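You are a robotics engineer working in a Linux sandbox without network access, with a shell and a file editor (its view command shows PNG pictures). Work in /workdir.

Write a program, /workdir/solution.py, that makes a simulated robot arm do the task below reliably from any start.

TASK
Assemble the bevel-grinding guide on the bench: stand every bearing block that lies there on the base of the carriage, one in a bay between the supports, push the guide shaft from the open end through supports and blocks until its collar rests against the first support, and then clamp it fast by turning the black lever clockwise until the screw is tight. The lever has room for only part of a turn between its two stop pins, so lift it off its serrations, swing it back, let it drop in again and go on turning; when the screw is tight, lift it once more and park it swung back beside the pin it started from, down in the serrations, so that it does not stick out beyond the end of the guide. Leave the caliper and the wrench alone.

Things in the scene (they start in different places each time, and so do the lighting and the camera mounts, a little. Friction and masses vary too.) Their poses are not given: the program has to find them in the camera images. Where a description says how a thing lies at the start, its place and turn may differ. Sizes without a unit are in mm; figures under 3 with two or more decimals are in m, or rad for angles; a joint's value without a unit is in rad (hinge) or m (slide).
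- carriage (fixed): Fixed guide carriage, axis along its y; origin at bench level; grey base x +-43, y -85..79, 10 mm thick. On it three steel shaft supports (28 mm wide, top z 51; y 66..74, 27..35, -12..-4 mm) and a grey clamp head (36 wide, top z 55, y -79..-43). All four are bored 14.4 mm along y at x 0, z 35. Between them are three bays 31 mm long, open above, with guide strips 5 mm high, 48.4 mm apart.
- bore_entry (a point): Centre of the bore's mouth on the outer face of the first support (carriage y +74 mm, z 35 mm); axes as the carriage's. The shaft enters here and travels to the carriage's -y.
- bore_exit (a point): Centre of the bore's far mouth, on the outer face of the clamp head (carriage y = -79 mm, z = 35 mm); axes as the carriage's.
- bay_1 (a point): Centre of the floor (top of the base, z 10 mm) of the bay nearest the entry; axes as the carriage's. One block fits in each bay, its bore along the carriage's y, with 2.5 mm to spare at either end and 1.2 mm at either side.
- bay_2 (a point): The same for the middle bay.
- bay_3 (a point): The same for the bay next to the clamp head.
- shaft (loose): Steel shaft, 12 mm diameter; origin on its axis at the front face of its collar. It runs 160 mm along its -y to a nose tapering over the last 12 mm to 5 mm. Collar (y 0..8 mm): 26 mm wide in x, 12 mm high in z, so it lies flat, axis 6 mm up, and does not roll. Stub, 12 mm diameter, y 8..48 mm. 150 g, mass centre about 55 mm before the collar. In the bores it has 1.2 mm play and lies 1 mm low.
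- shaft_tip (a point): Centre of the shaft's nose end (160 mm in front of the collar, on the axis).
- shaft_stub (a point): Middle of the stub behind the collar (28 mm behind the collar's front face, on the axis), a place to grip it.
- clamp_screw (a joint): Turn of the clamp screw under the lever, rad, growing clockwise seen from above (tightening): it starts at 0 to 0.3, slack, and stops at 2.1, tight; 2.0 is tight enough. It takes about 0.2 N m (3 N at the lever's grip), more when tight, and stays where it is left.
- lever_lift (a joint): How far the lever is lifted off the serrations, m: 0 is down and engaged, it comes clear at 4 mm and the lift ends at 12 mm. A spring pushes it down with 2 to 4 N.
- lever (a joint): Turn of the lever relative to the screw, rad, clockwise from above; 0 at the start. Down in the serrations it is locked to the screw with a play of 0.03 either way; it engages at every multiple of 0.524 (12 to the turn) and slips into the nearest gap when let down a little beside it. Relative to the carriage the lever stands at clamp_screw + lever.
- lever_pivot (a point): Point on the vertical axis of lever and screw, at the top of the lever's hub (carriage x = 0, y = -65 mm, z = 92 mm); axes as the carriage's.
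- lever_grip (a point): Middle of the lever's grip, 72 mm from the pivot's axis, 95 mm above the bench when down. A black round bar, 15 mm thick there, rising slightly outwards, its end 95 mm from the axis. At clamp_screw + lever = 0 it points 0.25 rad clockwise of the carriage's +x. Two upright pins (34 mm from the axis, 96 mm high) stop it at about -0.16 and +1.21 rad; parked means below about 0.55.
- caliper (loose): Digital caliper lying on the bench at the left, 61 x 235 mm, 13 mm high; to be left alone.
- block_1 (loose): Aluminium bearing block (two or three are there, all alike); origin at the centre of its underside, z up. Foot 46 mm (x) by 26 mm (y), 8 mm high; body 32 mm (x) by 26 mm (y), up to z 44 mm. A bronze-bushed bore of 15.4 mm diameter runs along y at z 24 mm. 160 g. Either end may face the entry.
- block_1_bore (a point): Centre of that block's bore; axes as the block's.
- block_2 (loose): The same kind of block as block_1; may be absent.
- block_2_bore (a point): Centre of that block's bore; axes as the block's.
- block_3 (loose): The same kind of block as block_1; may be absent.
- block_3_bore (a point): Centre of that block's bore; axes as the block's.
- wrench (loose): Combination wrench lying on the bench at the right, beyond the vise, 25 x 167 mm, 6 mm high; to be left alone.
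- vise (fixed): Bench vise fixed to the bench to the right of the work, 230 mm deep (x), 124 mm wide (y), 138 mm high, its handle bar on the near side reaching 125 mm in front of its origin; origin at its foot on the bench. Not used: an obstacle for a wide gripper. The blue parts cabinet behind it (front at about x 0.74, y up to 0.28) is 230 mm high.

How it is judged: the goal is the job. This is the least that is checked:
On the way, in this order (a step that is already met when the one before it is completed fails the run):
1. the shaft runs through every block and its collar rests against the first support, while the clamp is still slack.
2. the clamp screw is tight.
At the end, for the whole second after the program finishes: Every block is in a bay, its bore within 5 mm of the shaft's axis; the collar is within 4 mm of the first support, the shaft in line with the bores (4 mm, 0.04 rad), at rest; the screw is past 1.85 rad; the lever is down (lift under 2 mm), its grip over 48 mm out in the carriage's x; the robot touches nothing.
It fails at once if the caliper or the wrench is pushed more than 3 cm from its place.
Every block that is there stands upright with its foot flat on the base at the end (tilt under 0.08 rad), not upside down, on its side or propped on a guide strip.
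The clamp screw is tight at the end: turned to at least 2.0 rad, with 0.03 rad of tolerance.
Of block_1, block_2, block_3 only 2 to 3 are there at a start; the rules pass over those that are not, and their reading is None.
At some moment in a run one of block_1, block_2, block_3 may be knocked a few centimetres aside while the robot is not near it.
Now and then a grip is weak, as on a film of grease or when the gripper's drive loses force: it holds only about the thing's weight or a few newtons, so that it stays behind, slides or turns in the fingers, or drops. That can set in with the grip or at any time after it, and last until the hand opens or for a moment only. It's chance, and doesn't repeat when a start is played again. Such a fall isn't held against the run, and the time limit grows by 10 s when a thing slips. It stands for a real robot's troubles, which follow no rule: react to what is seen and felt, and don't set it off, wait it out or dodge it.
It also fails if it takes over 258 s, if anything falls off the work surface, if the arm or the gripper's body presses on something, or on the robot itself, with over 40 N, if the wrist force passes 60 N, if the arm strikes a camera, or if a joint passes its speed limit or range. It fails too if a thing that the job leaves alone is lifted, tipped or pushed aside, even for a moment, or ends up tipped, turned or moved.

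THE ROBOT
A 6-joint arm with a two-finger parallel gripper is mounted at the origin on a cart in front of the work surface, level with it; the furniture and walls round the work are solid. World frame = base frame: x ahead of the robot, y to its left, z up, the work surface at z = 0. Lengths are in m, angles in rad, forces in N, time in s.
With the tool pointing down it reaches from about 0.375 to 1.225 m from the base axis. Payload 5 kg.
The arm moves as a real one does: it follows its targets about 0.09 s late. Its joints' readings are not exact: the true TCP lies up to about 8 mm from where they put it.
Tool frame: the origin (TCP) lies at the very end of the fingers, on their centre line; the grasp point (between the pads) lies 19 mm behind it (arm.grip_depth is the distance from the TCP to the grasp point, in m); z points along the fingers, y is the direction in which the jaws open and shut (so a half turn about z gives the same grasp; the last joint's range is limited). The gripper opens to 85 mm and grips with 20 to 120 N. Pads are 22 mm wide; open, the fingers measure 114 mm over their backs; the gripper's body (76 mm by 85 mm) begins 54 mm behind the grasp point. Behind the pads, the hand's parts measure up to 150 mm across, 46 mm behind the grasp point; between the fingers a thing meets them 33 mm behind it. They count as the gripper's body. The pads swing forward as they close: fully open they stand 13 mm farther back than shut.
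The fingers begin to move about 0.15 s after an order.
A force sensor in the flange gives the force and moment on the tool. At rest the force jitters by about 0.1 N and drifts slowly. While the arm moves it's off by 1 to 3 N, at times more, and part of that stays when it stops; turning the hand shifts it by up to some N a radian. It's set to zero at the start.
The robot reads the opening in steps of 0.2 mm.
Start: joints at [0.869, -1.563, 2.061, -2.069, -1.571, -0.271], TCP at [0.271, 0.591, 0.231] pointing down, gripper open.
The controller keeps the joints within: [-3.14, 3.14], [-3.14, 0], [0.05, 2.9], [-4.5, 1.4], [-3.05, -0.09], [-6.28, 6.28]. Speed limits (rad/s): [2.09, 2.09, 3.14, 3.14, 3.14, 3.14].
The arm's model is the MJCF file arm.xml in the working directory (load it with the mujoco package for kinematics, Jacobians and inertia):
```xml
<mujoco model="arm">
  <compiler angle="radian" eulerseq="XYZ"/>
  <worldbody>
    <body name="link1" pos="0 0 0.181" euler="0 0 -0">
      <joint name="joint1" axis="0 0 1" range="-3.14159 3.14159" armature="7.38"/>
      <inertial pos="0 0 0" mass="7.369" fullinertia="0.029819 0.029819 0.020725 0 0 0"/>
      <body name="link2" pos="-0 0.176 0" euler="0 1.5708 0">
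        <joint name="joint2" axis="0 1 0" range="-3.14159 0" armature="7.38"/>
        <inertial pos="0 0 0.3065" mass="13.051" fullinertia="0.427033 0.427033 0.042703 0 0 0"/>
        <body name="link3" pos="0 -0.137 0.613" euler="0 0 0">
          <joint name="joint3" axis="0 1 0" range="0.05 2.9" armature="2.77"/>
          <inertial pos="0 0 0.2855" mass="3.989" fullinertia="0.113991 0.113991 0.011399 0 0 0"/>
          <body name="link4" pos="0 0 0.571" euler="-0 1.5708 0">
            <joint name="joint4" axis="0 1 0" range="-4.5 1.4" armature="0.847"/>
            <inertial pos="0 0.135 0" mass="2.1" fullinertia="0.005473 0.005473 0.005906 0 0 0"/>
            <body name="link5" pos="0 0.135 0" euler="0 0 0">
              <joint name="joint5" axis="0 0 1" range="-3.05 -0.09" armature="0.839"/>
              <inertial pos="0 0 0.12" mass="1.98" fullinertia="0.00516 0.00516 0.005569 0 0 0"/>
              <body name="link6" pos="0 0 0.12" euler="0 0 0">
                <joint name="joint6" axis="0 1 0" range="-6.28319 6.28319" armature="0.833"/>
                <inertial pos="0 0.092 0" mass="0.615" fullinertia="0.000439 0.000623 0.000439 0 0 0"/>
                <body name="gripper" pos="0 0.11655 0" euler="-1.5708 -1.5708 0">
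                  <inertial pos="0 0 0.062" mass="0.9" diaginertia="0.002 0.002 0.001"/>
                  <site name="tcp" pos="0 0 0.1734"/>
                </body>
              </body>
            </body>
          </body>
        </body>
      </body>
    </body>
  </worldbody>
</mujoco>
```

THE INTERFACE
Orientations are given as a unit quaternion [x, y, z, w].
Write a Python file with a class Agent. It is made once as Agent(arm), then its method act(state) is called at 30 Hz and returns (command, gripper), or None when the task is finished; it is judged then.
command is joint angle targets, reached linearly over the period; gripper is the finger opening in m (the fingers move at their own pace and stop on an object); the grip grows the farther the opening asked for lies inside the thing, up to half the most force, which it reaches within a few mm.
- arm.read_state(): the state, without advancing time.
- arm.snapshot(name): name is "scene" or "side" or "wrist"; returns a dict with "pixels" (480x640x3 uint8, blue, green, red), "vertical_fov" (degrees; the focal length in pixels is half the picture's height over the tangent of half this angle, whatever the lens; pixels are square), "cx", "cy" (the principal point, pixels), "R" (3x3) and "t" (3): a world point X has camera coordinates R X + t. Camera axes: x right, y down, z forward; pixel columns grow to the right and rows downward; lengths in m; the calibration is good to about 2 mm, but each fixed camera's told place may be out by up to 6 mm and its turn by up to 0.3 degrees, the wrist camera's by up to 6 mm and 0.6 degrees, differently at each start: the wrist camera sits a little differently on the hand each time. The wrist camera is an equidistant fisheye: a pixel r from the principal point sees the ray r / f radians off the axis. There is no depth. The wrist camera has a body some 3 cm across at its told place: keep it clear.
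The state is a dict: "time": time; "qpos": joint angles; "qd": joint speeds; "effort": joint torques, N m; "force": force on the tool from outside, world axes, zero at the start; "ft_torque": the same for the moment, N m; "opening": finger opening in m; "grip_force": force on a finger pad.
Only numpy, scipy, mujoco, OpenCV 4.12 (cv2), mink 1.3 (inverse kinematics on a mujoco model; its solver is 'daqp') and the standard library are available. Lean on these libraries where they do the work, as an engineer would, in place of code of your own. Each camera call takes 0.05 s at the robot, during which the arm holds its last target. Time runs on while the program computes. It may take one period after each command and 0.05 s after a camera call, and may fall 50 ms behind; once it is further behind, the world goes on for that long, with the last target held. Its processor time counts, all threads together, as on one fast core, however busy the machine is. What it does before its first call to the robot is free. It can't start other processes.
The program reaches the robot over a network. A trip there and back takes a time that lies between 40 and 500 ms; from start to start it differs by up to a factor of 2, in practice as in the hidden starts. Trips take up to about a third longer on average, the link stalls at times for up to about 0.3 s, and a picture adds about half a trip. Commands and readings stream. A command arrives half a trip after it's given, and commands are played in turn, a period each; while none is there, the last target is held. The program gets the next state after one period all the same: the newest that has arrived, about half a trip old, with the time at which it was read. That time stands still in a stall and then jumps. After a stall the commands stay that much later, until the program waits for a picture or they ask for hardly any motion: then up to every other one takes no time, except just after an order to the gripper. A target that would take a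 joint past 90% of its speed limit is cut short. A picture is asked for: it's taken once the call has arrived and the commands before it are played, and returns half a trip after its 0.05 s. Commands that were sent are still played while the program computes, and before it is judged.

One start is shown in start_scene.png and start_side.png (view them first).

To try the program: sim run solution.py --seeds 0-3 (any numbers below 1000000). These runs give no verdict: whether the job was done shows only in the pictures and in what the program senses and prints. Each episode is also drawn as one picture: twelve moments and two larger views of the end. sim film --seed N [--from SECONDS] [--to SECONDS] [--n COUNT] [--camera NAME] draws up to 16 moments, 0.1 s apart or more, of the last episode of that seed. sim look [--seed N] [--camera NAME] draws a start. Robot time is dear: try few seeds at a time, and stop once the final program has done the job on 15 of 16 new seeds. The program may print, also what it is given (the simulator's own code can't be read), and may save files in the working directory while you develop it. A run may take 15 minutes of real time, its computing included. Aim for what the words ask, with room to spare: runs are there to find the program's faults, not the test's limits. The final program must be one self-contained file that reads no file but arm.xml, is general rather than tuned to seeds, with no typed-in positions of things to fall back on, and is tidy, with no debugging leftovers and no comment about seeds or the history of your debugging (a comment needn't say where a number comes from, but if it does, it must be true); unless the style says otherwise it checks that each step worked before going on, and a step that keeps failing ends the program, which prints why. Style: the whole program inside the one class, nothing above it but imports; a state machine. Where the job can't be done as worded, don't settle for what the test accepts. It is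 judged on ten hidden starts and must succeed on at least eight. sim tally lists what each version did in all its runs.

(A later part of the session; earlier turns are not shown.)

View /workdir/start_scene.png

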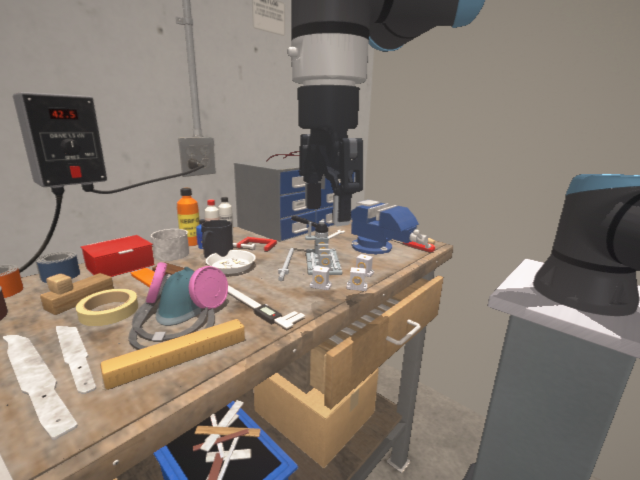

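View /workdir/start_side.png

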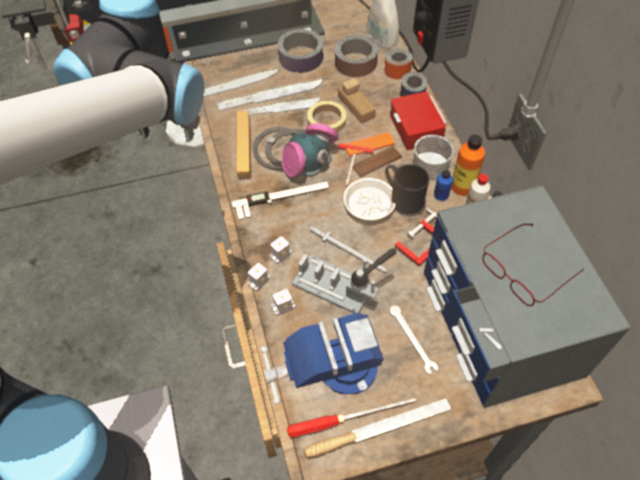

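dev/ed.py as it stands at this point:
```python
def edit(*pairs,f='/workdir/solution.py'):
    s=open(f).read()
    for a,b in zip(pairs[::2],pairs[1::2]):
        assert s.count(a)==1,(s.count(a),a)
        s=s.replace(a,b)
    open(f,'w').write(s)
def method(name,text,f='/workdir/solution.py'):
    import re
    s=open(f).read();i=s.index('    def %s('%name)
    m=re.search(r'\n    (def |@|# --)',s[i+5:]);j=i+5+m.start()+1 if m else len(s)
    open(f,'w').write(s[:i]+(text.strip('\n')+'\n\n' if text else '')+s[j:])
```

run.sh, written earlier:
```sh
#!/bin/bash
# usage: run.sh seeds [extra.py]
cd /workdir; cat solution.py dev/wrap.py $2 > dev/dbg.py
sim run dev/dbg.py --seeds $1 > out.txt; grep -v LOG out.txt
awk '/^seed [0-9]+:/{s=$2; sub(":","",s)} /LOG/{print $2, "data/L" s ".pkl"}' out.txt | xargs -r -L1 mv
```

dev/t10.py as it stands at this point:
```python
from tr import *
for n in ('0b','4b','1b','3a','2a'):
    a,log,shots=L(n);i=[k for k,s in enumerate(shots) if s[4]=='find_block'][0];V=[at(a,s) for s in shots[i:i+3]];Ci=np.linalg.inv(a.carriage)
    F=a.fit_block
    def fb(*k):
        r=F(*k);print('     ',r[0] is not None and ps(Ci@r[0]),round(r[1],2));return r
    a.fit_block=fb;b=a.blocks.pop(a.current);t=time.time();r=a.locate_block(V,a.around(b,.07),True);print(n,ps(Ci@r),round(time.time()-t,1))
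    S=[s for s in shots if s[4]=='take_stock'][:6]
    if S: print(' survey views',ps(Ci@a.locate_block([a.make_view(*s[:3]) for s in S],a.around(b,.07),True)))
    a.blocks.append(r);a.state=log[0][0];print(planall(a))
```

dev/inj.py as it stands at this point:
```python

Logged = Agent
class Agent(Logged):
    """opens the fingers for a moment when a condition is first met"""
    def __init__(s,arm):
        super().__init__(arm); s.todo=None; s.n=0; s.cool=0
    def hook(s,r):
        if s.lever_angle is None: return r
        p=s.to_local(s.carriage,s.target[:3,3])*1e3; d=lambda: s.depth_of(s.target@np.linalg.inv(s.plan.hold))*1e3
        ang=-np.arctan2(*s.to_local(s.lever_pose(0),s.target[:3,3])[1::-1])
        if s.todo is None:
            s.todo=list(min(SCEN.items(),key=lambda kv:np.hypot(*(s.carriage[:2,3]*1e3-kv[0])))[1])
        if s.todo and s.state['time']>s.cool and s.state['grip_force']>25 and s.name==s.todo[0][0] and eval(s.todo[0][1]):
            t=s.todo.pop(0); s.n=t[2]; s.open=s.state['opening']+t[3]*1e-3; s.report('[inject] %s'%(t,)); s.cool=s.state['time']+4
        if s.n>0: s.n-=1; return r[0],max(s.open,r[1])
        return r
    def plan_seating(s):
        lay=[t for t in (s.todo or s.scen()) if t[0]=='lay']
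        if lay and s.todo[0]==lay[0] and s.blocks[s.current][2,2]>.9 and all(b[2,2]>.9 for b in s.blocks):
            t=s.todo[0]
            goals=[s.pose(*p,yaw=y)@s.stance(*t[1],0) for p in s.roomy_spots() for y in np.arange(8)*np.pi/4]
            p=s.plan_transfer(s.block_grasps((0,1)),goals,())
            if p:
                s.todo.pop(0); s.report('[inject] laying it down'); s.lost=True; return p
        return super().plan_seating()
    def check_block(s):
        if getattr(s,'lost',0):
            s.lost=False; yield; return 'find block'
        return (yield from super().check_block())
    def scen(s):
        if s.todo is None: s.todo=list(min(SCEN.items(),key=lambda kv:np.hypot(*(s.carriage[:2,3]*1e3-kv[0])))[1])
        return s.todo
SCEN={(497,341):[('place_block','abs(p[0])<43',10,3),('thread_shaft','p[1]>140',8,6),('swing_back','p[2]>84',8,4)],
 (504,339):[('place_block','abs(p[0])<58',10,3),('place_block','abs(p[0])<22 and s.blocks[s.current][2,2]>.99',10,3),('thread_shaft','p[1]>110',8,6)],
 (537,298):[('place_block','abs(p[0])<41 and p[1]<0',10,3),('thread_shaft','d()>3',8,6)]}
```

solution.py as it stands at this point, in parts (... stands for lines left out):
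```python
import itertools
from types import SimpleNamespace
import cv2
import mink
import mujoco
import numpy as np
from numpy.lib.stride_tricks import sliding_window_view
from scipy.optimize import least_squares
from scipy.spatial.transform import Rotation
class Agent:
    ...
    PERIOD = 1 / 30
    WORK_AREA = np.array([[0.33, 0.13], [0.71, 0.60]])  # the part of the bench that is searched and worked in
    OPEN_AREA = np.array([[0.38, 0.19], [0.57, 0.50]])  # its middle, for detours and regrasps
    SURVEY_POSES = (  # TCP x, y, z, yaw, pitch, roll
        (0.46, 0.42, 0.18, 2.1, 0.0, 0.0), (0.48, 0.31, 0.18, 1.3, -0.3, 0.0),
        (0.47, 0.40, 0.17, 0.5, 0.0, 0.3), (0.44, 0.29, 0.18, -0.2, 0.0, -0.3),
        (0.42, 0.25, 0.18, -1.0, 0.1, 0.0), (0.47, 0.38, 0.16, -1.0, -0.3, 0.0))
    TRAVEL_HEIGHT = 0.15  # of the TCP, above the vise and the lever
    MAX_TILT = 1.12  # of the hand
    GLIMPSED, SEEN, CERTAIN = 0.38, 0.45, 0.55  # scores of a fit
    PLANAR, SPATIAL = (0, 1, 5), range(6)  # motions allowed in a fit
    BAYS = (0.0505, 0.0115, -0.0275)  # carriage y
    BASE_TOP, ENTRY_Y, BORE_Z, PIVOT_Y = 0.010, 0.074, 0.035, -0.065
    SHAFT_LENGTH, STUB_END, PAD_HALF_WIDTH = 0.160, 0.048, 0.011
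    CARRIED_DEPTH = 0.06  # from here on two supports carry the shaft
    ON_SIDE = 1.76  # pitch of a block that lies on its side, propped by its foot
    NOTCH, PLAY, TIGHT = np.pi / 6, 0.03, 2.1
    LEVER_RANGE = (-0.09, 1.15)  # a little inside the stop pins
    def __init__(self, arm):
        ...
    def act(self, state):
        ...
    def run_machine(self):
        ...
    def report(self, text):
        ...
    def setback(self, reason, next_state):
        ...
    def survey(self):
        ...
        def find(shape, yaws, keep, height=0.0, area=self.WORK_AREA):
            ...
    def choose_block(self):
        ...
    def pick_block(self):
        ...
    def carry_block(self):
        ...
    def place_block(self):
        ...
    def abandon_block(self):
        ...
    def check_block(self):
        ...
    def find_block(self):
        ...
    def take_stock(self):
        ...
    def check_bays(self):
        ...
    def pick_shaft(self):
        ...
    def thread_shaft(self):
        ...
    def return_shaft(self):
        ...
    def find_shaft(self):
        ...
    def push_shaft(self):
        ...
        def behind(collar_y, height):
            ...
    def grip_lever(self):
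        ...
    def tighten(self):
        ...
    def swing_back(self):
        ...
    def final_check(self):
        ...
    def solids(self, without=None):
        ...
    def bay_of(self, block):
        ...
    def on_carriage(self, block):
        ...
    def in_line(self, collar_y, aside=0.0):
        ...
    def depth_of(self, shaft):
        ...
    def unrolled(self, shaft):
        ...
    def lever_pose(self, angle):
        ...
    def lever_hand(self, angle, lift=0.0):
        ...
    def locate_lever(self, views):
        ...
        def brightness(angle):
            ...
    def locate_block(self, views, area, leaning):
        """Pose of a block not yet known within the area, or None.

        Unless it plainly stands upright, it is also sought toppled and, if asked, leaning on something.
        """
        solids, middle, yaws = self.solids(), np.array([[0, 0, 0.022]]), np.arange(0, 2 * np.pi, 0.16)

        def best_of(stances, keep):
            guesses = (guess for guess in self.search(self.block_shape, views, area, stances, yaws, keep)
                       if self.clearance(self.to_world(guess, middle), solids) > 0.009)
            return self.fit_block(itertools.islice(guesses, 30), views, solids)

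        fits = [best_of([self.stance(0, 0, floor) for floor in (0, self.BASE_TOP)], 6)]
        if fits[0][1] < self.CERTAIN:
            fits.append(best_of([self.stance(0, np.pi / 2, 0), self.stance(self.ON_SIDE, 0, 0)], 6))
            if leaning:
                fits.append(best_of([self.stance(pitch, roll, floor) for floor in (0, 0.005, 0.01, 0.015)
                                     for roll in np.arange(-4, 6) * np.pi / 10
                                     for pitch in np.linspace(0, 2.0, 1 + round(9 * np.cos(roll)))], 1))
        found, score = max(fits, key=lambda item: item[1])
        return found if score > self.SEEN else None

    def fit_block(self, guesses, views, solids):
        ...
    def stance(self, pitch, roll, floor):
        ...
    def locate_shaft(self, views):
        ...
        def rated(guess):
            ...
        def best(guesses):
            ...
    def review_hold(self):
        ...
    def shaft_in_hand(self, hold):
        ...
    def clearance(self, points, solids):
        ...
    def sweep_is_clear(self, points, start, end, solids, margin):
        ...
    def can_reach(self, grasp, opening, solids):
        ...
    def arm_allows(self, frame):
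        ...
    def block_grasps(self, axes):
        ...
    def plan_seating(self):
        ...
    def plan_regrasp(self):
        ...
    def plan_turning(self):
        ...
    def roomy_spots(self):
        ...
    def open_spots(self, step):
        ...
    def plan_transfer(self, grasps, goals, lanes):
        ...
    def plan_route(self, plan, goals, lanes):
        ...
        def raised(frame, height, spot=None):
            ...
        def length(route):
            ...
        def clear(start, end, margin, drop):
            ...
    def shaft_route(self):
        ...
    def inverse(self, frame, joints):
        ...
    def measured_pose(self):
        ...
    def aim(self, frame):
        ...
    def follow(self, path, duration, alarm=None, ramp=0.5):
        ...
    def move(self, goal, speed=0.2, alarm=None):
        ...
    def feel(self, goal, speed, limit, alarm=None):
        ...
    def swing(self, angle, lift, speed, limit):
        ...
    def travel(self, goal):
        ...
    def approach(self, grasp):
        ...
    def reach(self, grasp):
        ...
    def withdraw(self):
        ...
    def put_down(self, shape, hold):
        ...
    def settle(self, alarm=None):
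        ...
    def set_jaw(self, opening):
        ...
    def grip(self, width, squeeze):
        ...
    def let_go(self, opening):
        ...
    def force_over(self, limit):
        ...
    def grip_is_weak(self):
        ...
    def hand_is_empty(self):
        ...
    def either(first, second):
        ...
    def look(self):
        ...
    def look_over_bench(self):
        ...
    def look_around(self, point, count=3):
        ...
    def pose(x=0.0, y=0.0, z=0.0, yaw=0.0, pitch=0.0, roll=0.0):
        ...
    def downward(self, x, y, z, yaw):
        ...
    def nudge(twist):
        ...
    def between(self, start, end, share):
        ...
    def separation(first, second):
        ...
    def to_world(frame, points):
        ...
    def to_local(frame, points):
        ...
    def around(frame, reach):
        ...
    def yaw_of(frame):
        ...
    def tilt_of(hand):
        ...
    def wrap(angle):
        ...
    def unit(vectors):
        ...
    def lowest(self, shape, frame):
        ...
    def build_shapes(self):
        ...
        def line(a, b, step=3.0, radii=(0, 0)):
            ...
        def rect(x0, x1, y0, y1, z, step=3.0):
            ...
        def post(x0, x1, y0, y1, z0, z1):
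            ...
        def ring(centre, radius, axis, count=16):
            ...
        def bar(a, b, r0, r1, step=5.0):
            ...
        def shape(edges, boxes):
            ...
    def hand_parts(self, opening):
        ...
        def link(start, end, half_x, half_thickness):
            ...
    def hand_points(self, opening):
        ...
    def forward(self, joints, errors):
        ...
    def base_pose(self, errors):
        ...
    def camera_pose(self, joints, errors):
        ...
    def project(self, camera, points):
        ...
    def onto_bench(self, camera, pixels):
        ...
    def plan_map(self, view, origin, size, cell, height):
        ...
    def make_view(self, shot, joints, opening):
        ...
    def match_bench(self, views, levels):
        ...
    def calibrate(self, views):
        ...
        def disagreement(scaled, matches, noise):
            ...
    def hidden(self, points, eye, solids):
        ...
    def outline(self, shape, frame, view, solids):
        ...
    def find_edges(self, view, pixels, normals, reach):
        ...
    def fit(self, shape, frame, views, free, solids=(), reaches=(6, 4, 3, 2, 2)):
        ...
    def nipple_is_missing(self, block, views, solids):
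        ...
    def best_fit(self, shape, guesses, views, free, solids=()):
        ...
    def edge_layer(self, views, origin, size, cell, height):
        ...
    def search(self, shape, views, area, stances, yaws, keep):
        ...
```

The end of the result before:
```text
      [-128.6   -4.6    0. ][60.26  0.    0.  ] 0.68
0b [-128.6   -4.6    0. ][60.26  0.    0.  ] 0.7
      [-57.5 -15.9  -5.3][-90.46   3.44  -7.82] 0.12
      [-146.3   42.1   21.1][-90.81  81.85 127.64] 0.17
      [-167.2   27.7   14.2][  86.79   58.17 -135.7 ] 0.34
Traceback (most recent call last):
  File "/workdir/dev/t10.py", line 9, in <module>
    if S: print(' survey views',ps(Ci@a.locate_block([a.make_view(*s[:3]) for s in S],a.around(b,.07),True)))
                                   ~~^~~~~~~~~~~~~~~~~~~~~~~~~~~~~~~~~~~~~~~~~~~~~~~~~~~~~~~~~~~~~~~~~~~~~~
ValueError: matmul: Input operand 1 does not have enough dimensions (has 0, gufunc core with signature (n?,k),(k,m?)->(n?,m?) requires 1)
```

```bash
cd /workdir; sed -i "s/b=a.blocks.pop(a.current);/b=a.blocks.pop(a.current) if n[1]=='a' else pickle.loads(shots[i-1][5])['target'];/" dev/t10.py; OMP_NUM_THREADS=1 python3 dev/t10.py
```

```text
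      [-54.2  50.5   4.3][179.82   9.76  -0.32] 0.49
      [-32.8  50.   36.2][   3.15   70.89 -176.26] 0.48
      [-45.7  50.5   8.7][179.46  22.6   -0.62] 0.68
0b [-45.7  50.5   8.7][179.46  22.6   -0.62] 6.5
      [-0.  11.5 10. ][179.83   0.     0.  ] 0.66
 survey views [-0.  11.5 10. ][179.83   0.     0.  ]
  0.14s [429.  346.6   8.7][-137.24   22.6    -0.62] w 0.032 0.046 tilt 0.42 [ 0.  1. 21.] [[-46.0, 51.0, 39.0], [-46.0, 51.0, 30.0]]
  0.14s [406.5 249.7   0. ][103.54   0.     0.  ] w 0.032 0.046 tilt 0.00 [-0.  0. 21.] [[-129.0, -5.0, 30.0], [-74.0, 12.0, 30.0]]
take stock
      [-63.1 -26.9   4.5][-179.61    5.15   -0.34] 0.55
4b [-63.1 -26.9   4.5][-179.61    5.15   -0.34] 0.5
      [-58.3 -27.    5.1][179.3   11.61  -0.41] 0.52
      [-38.5 -25.4  33.1][ -4.87  76.59 170.14] 0.38
      [-54.5 -27.1   6.3][179.78  16.64  -0.25] 0.68
 survey views [-54.5 -27.1   6.3][179.78  16.64  -0.25]
  0.09s [510.3 234.7   4.5][-135.11    5.15   -0.34] w 0.032 0.046 tilt 0.09 [ 0. -0. 21.] [[-63.0, -27.0, 32.0], [-63.0, -28.0, 30.0]]
check bays
      [-67.2  52.6   4.1][-0.61 -3.9   0.84] 0.54
      [-41.6  51.8  30.6][   4.15   76.85 -174.8 ] 0.48
      [-59.3  52.5   5.5][179.49  14.32  -0.73] 0.71
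1b [-59.3  52.5   5.5][179.49  14.32  -0.73] 5.2
      [-0.1 11.6 10. ][-0.13  0.    0.  ] 0.67
 survey views [-0.1 11.6 10. ][-0.13  0.    0.  ]
  0.12s [430.3 311.3   5.5][-118.57   14.32   -0.73] w 0.032 0.046 tilt 0.29 [ 0.  1. 21.] [[-59.0, 53.0, 36.0], [-59.0, 50.0, 30.0]]
  0.11s [418.4 205.5   0. ][22.71  0.    0.  ] w 0.032 0.046 tilt 0.00 [-0.  0. 21.] [[-158.0, 13.0, 30.0], [-74.0, 11.0, 30.0]]
take stock
      [-4.2  9.6 12.1][179.43  -6.31   0.01] 0.63
3a [-4.2  9.6 12.1][179.43  -6.31   0.01] 0.5
  0.16s [509.2 325.   12.1][-125.97   -6.31    0.01] w 0.032 0.046 tilt 0.11 [ 0. -0. 21.] [[-4.0, 10.0, 33.0], [-4.0, 12.0, 30.0]]
  0.15s [365.4 270.3   0. ][94.74  0.    0.  ] w 0.032 0.046 tilt 0.00 [-0.  0. 21.] [[-132.0, 95.0, 30.0], [-74.0, 51.0, 30.0]]
  0.16s [385.7 420.3   0. ][115.28   0.     0.  ] w 0.032 0.046 tilt 0.00 [-0.  0. 21.] [[2.0, 165.0, 30.0], [-83.0, 69.0, 30.0], [-74.0, -27.0, 30.0]]
check bays
      [-69.1  76.    0. ][-20.2   0.    0. ] 0.72
2a [-69.1  76.    0. ][-20.2   0.    0. ] 0.3
  0.19s [402.6 170.6   0. ][12.48  0.    0.  ] w 0.032 0.046 tilt 0.47 [-0. -4. 22.] [[-186.0, 35.0, 30.0], [-74.0, 12.0, 30.0]]
  0.34s [456.6 282.3   0. ][24.58  0.    0.  ] w 0.032 0.046 tilt 0.00 [-0.  0. 21.] [[-69.0, 76.0, 42.0], [-74.0, 50.0, 42.0]]
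  0.37s [482.1 478.5   0. ][54.81  0.    0.  ] w 0.032 0.046 tilt 0.00 [-0.  0. 21.] [[87.0, 197.0, 30.0], [-90.0, 114.0, 30.0], [-74.0, -27.0, 30.0]]
check bays
```

```bash
cd /workdir/dev; python3 - <<'E'
from ed import *
edit("if fits[0][1] < self.CERTAIN:","if fits[0][1] < self.CERTAIN or fits[0][0][2, 2] < np.cos(0.03):")
s=open('inj.py').read()
s=s.replace("goals=[s.pose(*p,yaw=y)@s.stance(*t[1],0) for p in s.roomy_spots() for y in np.arange(8)*np.pi/4]","goals=[s.pose(*p,yaw=y)@s.stance(g*t[1][0],0,0.001) for p in s.roomy_spots() for y in np.arange(8)*np.pi/4 for g in (1,-1)]")
s=s[:s.index('SCEN={')]+'''SCEN={(497,341):[('place_block','abs(p[0])<43',10,3),('thread_shaft','p[1]>140',8,6),('swing_back','p[2]>84',8,4)],
 (506,303):[('lay',(1.3,0))],
 (520,323):[('place_block','abs(p[0])<38',30,30)],
 (537,298):[('place_block','abs(p[0])<41 and p[1]<0',10,3),('thread_shaft','d()>3',8,6)]}
'''
open('inj.py','w').write(s)
E
cd ..; time bash dev/run.sh 0,3,4,5 dev/inj.py
```

```bash
cd /workdir; sed -n 1,420p solution.py
```

```text
seed 0: ran (178.02 s, 12.34 s of it while the program computed)
  peaks (forces smoothed over 0.04 s; joint_speed as a share of its limit): {'wrist_N': 23.94, 'joint_speed': 0.78}
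  printed:
       9.2 s  found the carriage, the shaft and 2 blocks
      20.9 s  [inject] ('place_block', 'abs(p[0])<43', 10, 3)
      21.1 s  [dev] grip dip in place_block
      21.5 s  the block slipped or stuck on its way into the bay
      26.6 s  found the block again, tilted 0.40 rad
      43.0 s  a block stands in bay 1
      57.0 s  a block stands in bay 2
      67.4 s  2 blocks are to be seen in all
      79.3 s  [inject] ('thread_shaft', 'p[1]>140', 8, 6)
      79.8 s  [dev] grip dip in thread_shaft
      80.1 s  the shaft slipped or met something on its way
     117.9 s  the shaft is home
     131.2 s  the lever is at the far pin
     132.2 s  [inject] ('swing_back', 'p[2]>84', 8, 4)
     132.4 s  [dev] grip dip in swing_back
     134.3 s  the lever jammed or slipped while it was swung back
     144.0 s  the lever is at the far pin
     159.5 s  the screw is tight with the lever at 1.11 rad
     168.0 s  the screw is tight with the lever at 0.06 rad
     176.5 s  done: the lever is parked at 0.00 rad, lift -0.8 mm
seed 3: stopped at 22.23 s: the force at the wrist passed 60 N (22.23 s, 2.83 s of it while the program computed)
  peaks (forces smoothed over 0.04 s; joint_speed as a share of its limit): {'wrist_N': 71.52, 'joint_speed': 0.7}
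  printed:
       9.3 s  found the carriage, the shaft and 3 blocks
      17.9 s  [dev] grip dip in carry_block
      19.0 s  the block has slid 3 mm in the fingers
      20.6 s  [inject] ('place_block', 'abs(p[0])<38', 30, 30)
      20.9 s  [dev] grip dip in place_block
      21.4 s  the block slipped or stuck on its way into the bay
seed 4: ran (163.07 s, 5.39 s of it while the program computed)
  peaks (forces smoothed over 0.04 s; joint_speed as a share of its limit): {'wrist_N': 13.8, 'joint_speed': 0.78}
  printed:
       9.0 s  found the carriage, the shaft and 3 blocks
      17.3 s  the block has slipped in the fingers
      26.2 s  found the block again, tilted 0.00 rad
      40.5 s  a block stands in bay 1
      55.9 s  a block stands in bay 2
      66.8 s  the block slipped or stuck on its way into the bay
      74.4 s  found the block again, tilted 0.00 rad
      84.5 s  the shaft slipped or met something on its way
     121.1 s  the shaft is home
     133.6 s  the lever is at the far pin
     145.1 s  the screw is tight with the lever at 1.11 rad
     153.7 s  the screw is tight with the lever at 0.06 rad
     161.6 s  done: the lever is parked at 0.01 rad, lift -0.6 mm
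seed 5: ran (114.97 s, 36.55 s of it while the program computed)
  peaks (forces smoothed over 0.04 s; joint_speed as a share of its limit): {'wrist_N': 10.86, 'joint_speed': 0.75}
  printed:
       9.5 s  found the carriage, the shaft and 2 blocks
      12.4 s  [inject] laying it down
      22.0 s  the block has slid 5 mm in the fingers
      32.4 s  found the block again, tilted 1.78 rad
      50.0 s  a block stands in bay 1
      51.8 s  the block is not where it was
      55.5 s  found the block again, tilted 1.78 rad
      59.5 s  the block is not where it was
      62.8 s  found the block again, tilted 1.78 rad
      67.9 s  the block is not where it was
      71.2 s  found the block again, tilted 1.78 rad
      76.5 s  the block is not where it was
      79.8 s  found the block again, tilted 1.78 rad
      86.1 s  the block is not where it was
      89.6 s  found the block again, tilted 1.78 rad
      96.5 s  the block is not where it was
     100.0 s  found the block again, tilted 1.78 rad
     105.7 s  the block is not where it was
     109.0 s  found the block again, tilted 1.78 rad
     113.6 s  the block is not where it was
     113.6 s  giving up: 'find block' was tried 8 times and the job does not get on
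seed 0 drawn, picture: /workdir/pics/film_35_0.png
seed 3 drawn, picture: /workdir/pics/film_35_3.png
seed 4 drawn, picture: /workdir/pics/film_35_4.png
seed 5 drawn, picture: /workdir/pics/film_35_5.png
4 run

real	6m48.577s
user	0m0.073s
sys	0m0.017s
```

```text
import itertools
from types import SimpleNamespace

import cv2
import mink
import mujoco
import numpy as np
from numpy.lib.stride_tricks import sliding_window_view
from scipy.optimize import least_squares
from scipy.spatial.transform import Rotation


class Agent:
    """Assembles the bevel-grinding guide.

    A state machine: each state is a generator that yields once per control period and
    returns the name of the next state. Poses are 4x4 transforms in the bench's frame.
    """

    PERIOD = 1 / 30
    WORK_AREA = np.array([[0.33, 0.13], [0.71, 0.60]])  # the part of the bench that is searched and worked in
    OPEN_AREA = np.array([[0.38, 0.19], [0.57, 0.50]])  # its middle, for detours and regrasps
    SURVEY_POSES = (  # TCP x, y, z, yaw, pitch, roll
        (0.46, 0.42, 0.18, 2.1, 0.0, 0.0), (0.48, 0.31, 0.18, 1.3, -0.3, 0.0),
        (0.47, 0.40, 0.17, 0.5, 0.0, 0.3), (0.44, 0.29, 0.18, -0.2, 0.0, -0.3),
        (0.42, 0.25, 0.18, -1.0, 0.1, 0.0), (0.47, 0.38, 0.16, -1.0, -0.3, 0.0))
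    TRAVEL_HEIGHT = 0.15  # of the TCP, above the vise and the lever
    MAX_TILT = 1.12  # of the hand
    GLIMPSED, SEEN, CERTAIN = 0.38, 0.45, 0.55  # scores of a fit
    PLANAR, SPATIAL = (0, 1, 5), range(6)  # motions allowed in a fit

    BAYS = (0.0505, 0.0115, -0.0275)  # carriage y
    BASE_TOP, ENTRY_Y, BORE_Z, PIVOT_Y = 0.010, 0.074, 0.035, -0.065
    SHAFT_LENGTH, STUB_END, PAD_HALF_WIDTH = 0.160, 0.048, 0.011
    CARRIED_DEPTH = 0.06  # from here on two supports carry the shaft
    ON_SIDE = 1.76  # pitch of a block that lies on its side, propped by its foot
    NOTCH, PLAY, TIGHT = np.pi / 6, 0.03, 2.1
    LEVER_RANGE = (-0.09, 1.15)  # a little inside the stop pins

    def __init__(self, arm):
        cv2.setNumThreads(1)
        self.arm = arm
        self.model = mujoco.MjModel.from_xml_path("arm.xml")
        self.data = mujoco.MjData(self.model)
        self.configuration = mink.Configuration(self.model)
        self.tcp_task = mink.FrameTask("tcp", "site", position_cost=1.0, orientation_cost=1.0)
        self.build_shapes()
        self.hand_cache = {}
        self.errors = np.zeros(15)
        self.nominal_mount = self.focal = self.centre = None
        self.state = self.joints = self.target = None
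        self.stale_periods = 0
        self.jaw = 0.085
        self.least_grip = 0.0
        self.slipped = False  # the grip has been weak since it was last checked
        self.carriage = self.shaft = self.lever_angle = None
        self.blocks, self.bystanders = [], []
        self.lost = []  # last poses of blocks that went missing
        self.current = None  # index of the block being worked on
        self.stock_taken = self.collar_felt = False
        self.plan = None
        self.notches = 0  # how far the lever has been swung back, at most
        self.machine = self.run_machine()

    def act(self, state):
        if self.state is None:
            self.joints = np.array(state["qpos"])
            self.target = self.forward(self.joints, self.errors)
        else:
            self.stale_periods = self.stale_periods + 1 if state["time"] == self.state["time"] else 0
        self.state = state
        self.slipped = self.slipped or self.grip_is_weak()
        try:
            next(self.machine)
        except StopIteration:
            return None
        return self.joints, self.jaw

    def run_machine(self):
        states = {  # name: (state, how often it may be entered)
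            "survey": (self.survey, 3),
            "choose block": (self.choose_block, 30),
            "pick block": (self.pick_block, 14),
            "carry block": (self.carry_block, 12),
            "place block": (self.place_block, 12),
            "abandon block": (self.abandon_block, 6),
            "check block": (self.check_block, 16),
            "find block": (self.find_block, 8),
            "take stock": (self.take_stock, 4),
            "check bays": (self.check_bays, 7),
            "pick shaft": (self.pick_shaft, 6),
            "thread shaft": (self.thread_shaft, 5),
            "return shaft": (self.return_shaft, 5),
            "find shaft": (self.find_shaft, 10),
            "push shaft": (self.push_shaft, 4),
            "grip lever": (self.grip_lever, 5),
            "tighten": (self.tighten, 10),
            "swing back": (self.swing_back, 8),
            "final check": (self.final_check, 3)}
        visits = dict.fromkeys(states, 0)
        name = "survey"
        while name != "done":
            step, limit = states[name]
            visits[name] += 1
            if visits[name] > limit:
                self.report(f"giving up: '{name}' was tried {limit} times and the job does not get on")
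                return
            name = yield from step()

    def report(self, text):
        print(f"{self.state['time']:6.1f} s  {text}")

    def setback(self, reason, next_state):
        self.report(reason)
        return next_state

    # -------------------------------------------------------------------- states

    def survey(self):
        """Look at the bench from all round, calibrate, and find everything on it."""
        views = yield from self.look_over_bench()
        calibrated = self.calibrate(views)
        self.target = self.forward(self.joints, self.errors)
        if not calibrated:
            return self.setback("the pictures of the bench do not agree", "survey")

        def find(shape, yaws, keep, height=0.0, area=self.WORK_AREA):
            guesses = self.search(shape, views, area, [self.pose(z=height)], yaws, keep)
            fits = sorted((self.fit(shape, guess, views, self.PLANAR) for guess in guesses),
                          key=lambda item: -item[1])
            return [frame for frame, score in fits if score > self.GLIMPSED]

        all_round, roughly_square = np.arange(0, 2 * np.pi, 0.04), np.arange(-0.6, 0.6, 0.025)
        carriages = find(self.carriage_shape, all_round, 3)
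        shafts = find(self.shaft_shape, all_round, 3, height=0.006)
        vises = find(self.vise_shape, roughly_square, 2, area=self.WORK_AREA - [[0, 0.15], [0, 0.4]])
        calipers = find(self.caliper_shape, roughly_square, 2, area=self.WORK_AREA + [[0, 0.3], [0, 0.05]])
        self.blocks = find(self.block_shape, np.arange(0, np.pi, 0.1), 6)[:3]
        if not (carriages and shafts and vises and len(self.blocks) >= 2):
            return self.setback("carriage, shaft, vise or blocks not found", "survey")
        self.shaft = shafts[0]
        self.bystanders = [(self.fence_shape, self.pose(*self.WORK_AREA[1])), (self.vise_shape, vises[0]),
                           *((self.caliper_shape, caliper) for caliper in calipers[:1])]
        for self.carriage in carriages:
            if self.locate_lever(views):
                self.report(f"found the carriage, the shaft and {len(self.blocks)} blocks")
                return "choose block"
        return self.setback("no lever found on the carriage", "survey")

    def choose_block(self):
        """Take first a block that has fallen on the carriage, then the one nearest the bench's edge."""
        yield
        loose = [i for i, block in enumerate(self.blocks) if self.bay_of(block) is None]
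        if not loose:
            return "check bays" if self.stock_taken or len(self.blocks) == len(self.BAYS) else "take stock"
        loose.sort(key=lambda i: (not self.on_carriage(self.blocks[i]), self.blocks[i][0, 3]))
        planners = self.plan_seating, self.plan_regrasp, self.plan_turning
        for self.current, planner in itertools.product(loose, planners):
            self.plan = planner()
            if self.plan:
                return "pick block"
        return self.setback("no room to grasp any of the loose blocks", "take stock")

    def pick_block(self):
        plan, expected = self.plan, self.blocks[self.current]
        grasp = expected @ plan.hold
        self.jaw = plan.opening
        yield from self.travel(self.downward(*expected[:2, 3], self.TRAVEL_HEIGHT, self.yaw_of(grasp)))
        view = yield from self.look()
        found, score = self.fit(self.block_shape, expected, [view], self.PLANAR, self.solids(expected))
        if score < self.GLIMPSED or np.linalg.norm(found[:3, 3] - expected[:3, 3]) > 0.0015:
            return self.setback("the block is not where it was", "find block")
        if not (yield from self.reach(grasp)):
            yield from self.withdraw()
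            return self.setback("the hand met something on its way to the block", "find block")
        if not (yield from self.grip(plan.width, 0.003)):
            yield from self.let_go(plan.opening)
            return self.setback("the fingers did not close on the block", "find block")
        return "carry block"

    def carry_block(self):
        """Carry the block along its route; see how it sits in the hand at the end and after a slip."""
        plan, alarm = self.plan, self.either(self.force_over(30), self.hand_is_empty)
        for waypoint in plan.route:
            if not (yield from self.move(waypoint @ plan.hold, 0.09, alarm)):
                return self.setback("the block dropped or met something on its way", "abandon block")
            if self.slipped or waypoint is plan.route[-1]:
                if not (yield from self.review_hold()) or self.grip_is_weak():
                    return self.setback("the block has slipped in the fingers", "abandon block")
        return "place block"

    def place_block(self):
        """Creep in over the goal, where a block that slides could jam, and set it down."""
        plan = self.plan
        while self.separation(self.target, plan.over @ plan.hold)[0] > 0.001:
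            weak = self.grip_is_weak()
            arrived = yield from self.feel(plan.over @ plan.hold, 0.03, 8,
                                           self.hand_is_empty if weak else lambda: self.slipped)
            fresh_slip = self.slipped and not weak
            if not (arrived or fresh_slip) or (self.slipped and not (yield from self.review_hold())):
                return self.setback("the block slipped or stuck on its way into the bay", "abandon block")
        yield from self.feel(plan.goal @ plan.hold, 0.01, 5)
        self.blocks[self.current] = plan.goal
        yield from self.let_go(plan.opening)
        return "check block"

    def abandon_block(self):
        """If the fingers still have the block, lower it until it rests on something; let go."""
        block = self.blocks[self.current] = self.measured_pose() @ np.linalg.inv(self.plan.hold)
        down = self.pose(z=0.001 - self.lowest(self.block_shape, block))
        yield from self.feel(down @ self.target, 0.007, 4, self.hand_is_empty)
        yield from self.let_go(self.plan.opening)
        return "find block"

    def check_block(self):
        """See that the block stands where it was meant to."""
        goal, view = self.plan.goal, (yield from self.look())
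        found, score = self.fit(self.block_shape, goal, [view], self.PLANAR, self.solids(goal))
        if score < self.SEEN or np.linalg.norm(found[:3, 3] - goal[:3, 3]) > 0.002:
            return self.setback("the block is not seen where it was set down", "find block")
        self.blocks[self.current] = found
        bay = self.bay_of(found)
        self.report("a block is set aside for a new grasp" if bay is None else f"a block stands in bay {bay + 1}")
        return "choose block"

    def find_block(self):
        """Find the current block again near where it was, however it lies."""
        last = self.blocks.pop(self.current)
        views = yield from self.look_around(last[:3, 3])
        found = self.locate_block(views, self.around(last, 0.07), leaning=True)
        if found is None:
            self.lost.append(last)
            return self.setback("the block is not near where it was", "take stock")
        self.blocks.append(found)
        self.report(f"found the block again, tilted {np.arccos(np.clip(found[2, 2], -1, 1)):.2f} rad")
        return "choose block"

    def take_stock(self):
        """Look over the whole bench afresh, so that no block is overlooked or believed in wrongly."""
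        views = yield from self.look_over_bench()
        doubtful = self.lost + [block for block in self.blocks if self.bay_of(block) is None]
        self.blocks, self.lost = [block for block in self.blocks if self.bay_of(block) is not None], []
        while len(self.blocks) < len(self.BAYS):
            nearby = bool(doubtful)
            found = self.locate_block(views, self.around(doubtful.pop(), 0.07) if nearby else self.WORK_AREA, nearby)
            if found is not None:
                self.blocks.append(found)
            elif not nearby:
                break
        if len(self.blocks) < 2:
            return self.setback("fewer than two blocks are to be seen", "take stock")
        self.report(f"{len(self.blocks)} blocks are to be seen in all")
        self.stock_taken = True
        return "choose block"

    def check_bays(self):
        """See that every block stands flat in a bay, before the shaft goes in and once it is home."""
        views = yield from self.look_around(self.to_world(self.carriage, np.array([0, self.BAYS[1], 0])))
        threaded = self.depth_of(self.shaft) > 0
        for self.current, block in enumerate(self.blocks):
            guesses = [self.carriage @ self.pose(0, self.BAYS[self.bay_of(block)] + y, self.BASE_TOP)
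                       for y in (-0.002, 0, 0.002)]
            found, score = self.fit_block(guesses, views, self.solids(block))
            if score < self.GLIMPSED or self.bay_of(found) is None:
                return self.setback("a block is not seen to stand flat in its bay",
                                    "check bays" if threaded else "find block")
            self.blocks[self.current] = found
        return "grip lever" if threaded else "pick shaft"

    def pick_shaft(self):
        """Grasp the shaft as near its mass centre as there is room, the camera over its nose."""
        opening, solids = 0.024, self.solids(self.shaft)
        holds = (self.downward(0, y, -0.004, -np.pi / 2) for y in (-0.055, -0.045, -0.065, -0.03, -0.018, 0.028))
        hold = next((hold for hold in holds if self.can_reach(self.unrolled(self.shaft) @ hold, opening, solids)), None)
        if hold is None:
            return self.setback("no room to grasp the shaft", "find shaft")
        grasp = self.unrolled(self.shaft) @ hold
        self.jaw = opening
        yield from self.travel(self.downward(*grasp[:2, 3], self.TRAVEL_HEIGHT, self.yaw_of(grasp)))
        view = yield from self.look()
        found, score = self.fit(self.rod_shape, self.unrolled(self.shaft), [view], self.PLANAR, solids)
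        if score < self.GLIMPSED or abs(self.to_local(found, grasp[:3, 3])[0]) > 0.004:
            return self.setback("the shaft is not where it was", "find shaft")
        yield from self.reach(self.pose(z=max(0.0, 0.002 - grasp[2, 3])) @ grasp)
        if not (yield from self.grip(0.012, 0.005)):
            yield from self.let_go(opening)
            return self.setback("the fingers did not close on the shaft", "find shaft")
        self.plan = SimpleNamespace(hold=np.linalg.inv(self.unrolled(self.shaft)) @ self.target,
                                    opening=opening, route=self.shaft_route(), way_back=[])
        return "thread shaft"

    def thread_shaft(self):
        """Bring the nose before the entry and feed the shaft in until the bores carry it."""
        plan, alarm = self.plan, self.either(self.force_over(15), self.hand_is_empty)
        for index, waypoint in enumerate(plan.route):
            plan.way_back.insert(0, self.target)
            if not (yield from self.move(waypoint @ plan.hold, 0.04 if index == 2 else 0.09, alarm)) or self.slipped:
                return self.setback("the shaft slipped or met something on its way", "return shaft")
            if index == 0:
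                seen = yield from self.shaft_in_hand(plan.hold)
                if seen is None:
                    return self.setback("the shaft has slipped in the fingers", "return shaft")
                plan.hold = seen
        deepest = self.ENTRY_Y + self.PAD_HALF_WIDTH + 0.003 + max(-plan.hold[1, 3], 0.03)
        if (yield from self.feel(plan.route[-1] @ self.pose(y=-0.013) @ plan.hold, 0.012, 12, self.hand_is_empty)):
            yield from self.feel(self.in_line(deepest) @ plan.hold, 0.018, 14, self.hand_is_empty)
        self.shaft = self.target @ np.linalg.inv(plan.hold)
        if self.depth_of(self.shaft) < self.CARRIED_DEPTH:
            return self.setback("the shaft slipped or stuck on its way into the bores", "return shaft")
        yield from self.let_go(plan.opening)
        return "find shaft"

    def return_shaft(self):
        """Take a badly held shaft back to where it lay, away from the bench's edge and the caliper."""
        plan = self.plan
        if self.depth_of(self.target @ np.linalg.inv(plan.hold)) > 0:
            yield from self.feel(plan.route[-1] @ plan.hold, 0.025, 30, self.hand_is_empty)
        if self.depth_of(self.target @ np.linalg.inv(plan.hold)) == 0:
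            for frame in plan.way_back[:-1]:
                yield from self.move(frame, 0.1, self.hand_is_empty)
            yield from self.feel(plan.way_back[-1], 0.012, 5, self.hand_is_empty)
        self.shaft = self.target @ np.linalg.inv(plan.hold)
        yield from self.let_go(plan.opening)
        return "find shaft"

    def find_shaft(self):
        """See where the shaft lies, and go on from there."""
        views = yield from self.look_around(self.to_world(self.shaft, np.array([0, -0.01, 0])), 2)
        found = self.locate_shaft(views)
        if found is None:
            found = self.locate_shaft((yield from self.look_over_bench()))
        if found is None:
            return self.setback("the shaft is nowhere to be seen", "find shaft")
        self.shaft, depth = found, self.depth_of(found)
        if depth < self.CARRIED_DEPTH:
            return "pick shaft"
        if depth < self.SHAFT_LENGTH - 0.002 or not self.collar_felt:
            return "push shaft"
        self.report("the shaft is home")
        return "check bays"

    def push_shaft(self):
        """Push on the stub's end with shut fingers until the collar is felt to arrive."""
        def behind(collar_y, height):
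            y = collar_y + self.STUB_END + self.PAD_HALF_WIDTH
            return self.carriage @ self.downward(0, y, height, -np.pi / 2)

        start = self.to_local(self.carriage, self.shaft[:3, 3])[1] + 0.005
        height = self.BORE_Z - 0.014
        self.jaw = 0.0
        yield from self.travel(behind(start, self.TRAVEL_HEIGHT))
        self.collar_felt = ((yield from self.reach(behind(start, height)))
                            and (yield from self.feel(behind(self.ENTRY_Y + 0.002, height), 0.015, 14))
                            and not (yield from self.feel(behind(self.ENTRY_Y - 0.003, height), 0.002, 6)))
        if not self.collar_felt:
            self.report("the shaft did not stop where its collar should meet the support")
        self.shaft = self.in_line(self.to_local(self.carriage, self.target[:3, 3])[1]
                                  - self.STUB_END - self.PAD_HALF_WIDTH)
        yield from self.move(self.target @ self.pose(x=-0.006), 0.03)
        yield from self.withdraw()
        return "find shaft"

    def grip_lever(self):
        self.jaw = 0.032
        yield from self.travel(self.lever_hand(self.lever_angle, lift=0.07))
        if not self.locate_lever([(yield from self.look())]):
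            return self.setback("the lever is not seen", "grip lever")
        if not ((yield from self.reach(self.lever_hand(self.lever_angle))) and (yield from self.grip(0.015, 0.002))):
            yield from self.let_go(0.032)
            return self.setback("the fingers did not close on the lever", "grip lever")
        return "tighten"

    def tighten(self):
        """Turn clockwise up to the far pin, slowly where the screw can come to its stop."""
        end = self.LEVER_RANGE[1]
        stops = [self.TIGHT + self.PLAY - count * self.NOTCH for count in range(self.notches, -1, -1)]
        legs = [leg for stop in stops for leg in ((stop - 0.05, 0.4, 24), (stop + 0.07, 0.05, 9))]
        for angle, speed, limit in legs:
            angle = min(angle, end)
            if angle > self.lever_angle and not (yield from self.swing(angle, 0.0, speed, limit)):
                break
        else:
            self.report("the lever is at the far pin")
            return "swing back"
        stop = min(stops, key=lambda candidate: abs(candidate - self.lever_angle))
        if self.slipped or not -0.04 < self.lever_angle - stop < 0.08:
            yield from self.let_go(0.032)
            return self.setback("the lever slipped, or jammed where the screw cannot be tight", "grip lever")
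        self.report(f"the screw is tight with the lever at {self.lever_angle:.2f} rad")
        yield from self.swing(stop, 0.0, 0.2, np.inf)
        return "swing back" if stop > self.NOTCH / 2 else "final check"

    def swing_back(self):
        """Lift the lever, swing it back by whole notches, and let it drop in.

        The next turn shows whether that worked: a screw that is tight does not give.
        """
        lift, start = 0.008, self.lever_angle - self.PLAY
        count = int((start - self.LEVER_RANGE[0]) / self.NOTCH)
        self.notches += count
        yield from self.swing(start, 0.0, 0.2, np.inf)
        swung = ((yield from self.feel(self.lever_hand(start, lift), 0.012, 25))
                 and (yield from self.swing(start - count * self.NOTCH, lift, 0.5, 25)))
        if swung:
            yield from self.feel(self.lever_hand(self.lever_angle, 0.001), 0.012, 10)
            yield from self.set_jaw(0.022)
            yield from self.move(self.lever_hand(self.lever_angle), 0.03)
        if not (swung and (yield from self.grip(0.015, 0.002))):
            yield from self.let_go(0.032)
            return self.setback("the lever jammed or slipped while it was swung back", "grip lever")
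        return "tighten"

    def final_check(self):
        """Let go, and see that the lever is parked and down."""
        yield from self.swing(self.lever_angle - self.PLAY, 0.0, 0.2, np.inf)
        yield from self.let_go(0.032)
        lever = self.lever_pose(self.lever_angle)
        yield from self.move(lever @ self.downward(0, 0, self.TRAVEL_HEIGHT, np.pi))
        yield from self.travel(lever @ self.downward(0, 0, self.TRAVEL_HEIGHT, 0.1))
        views = yield from self.look_around(self.lever_hand(self.lever_angle)[:3, 3], 2)
```

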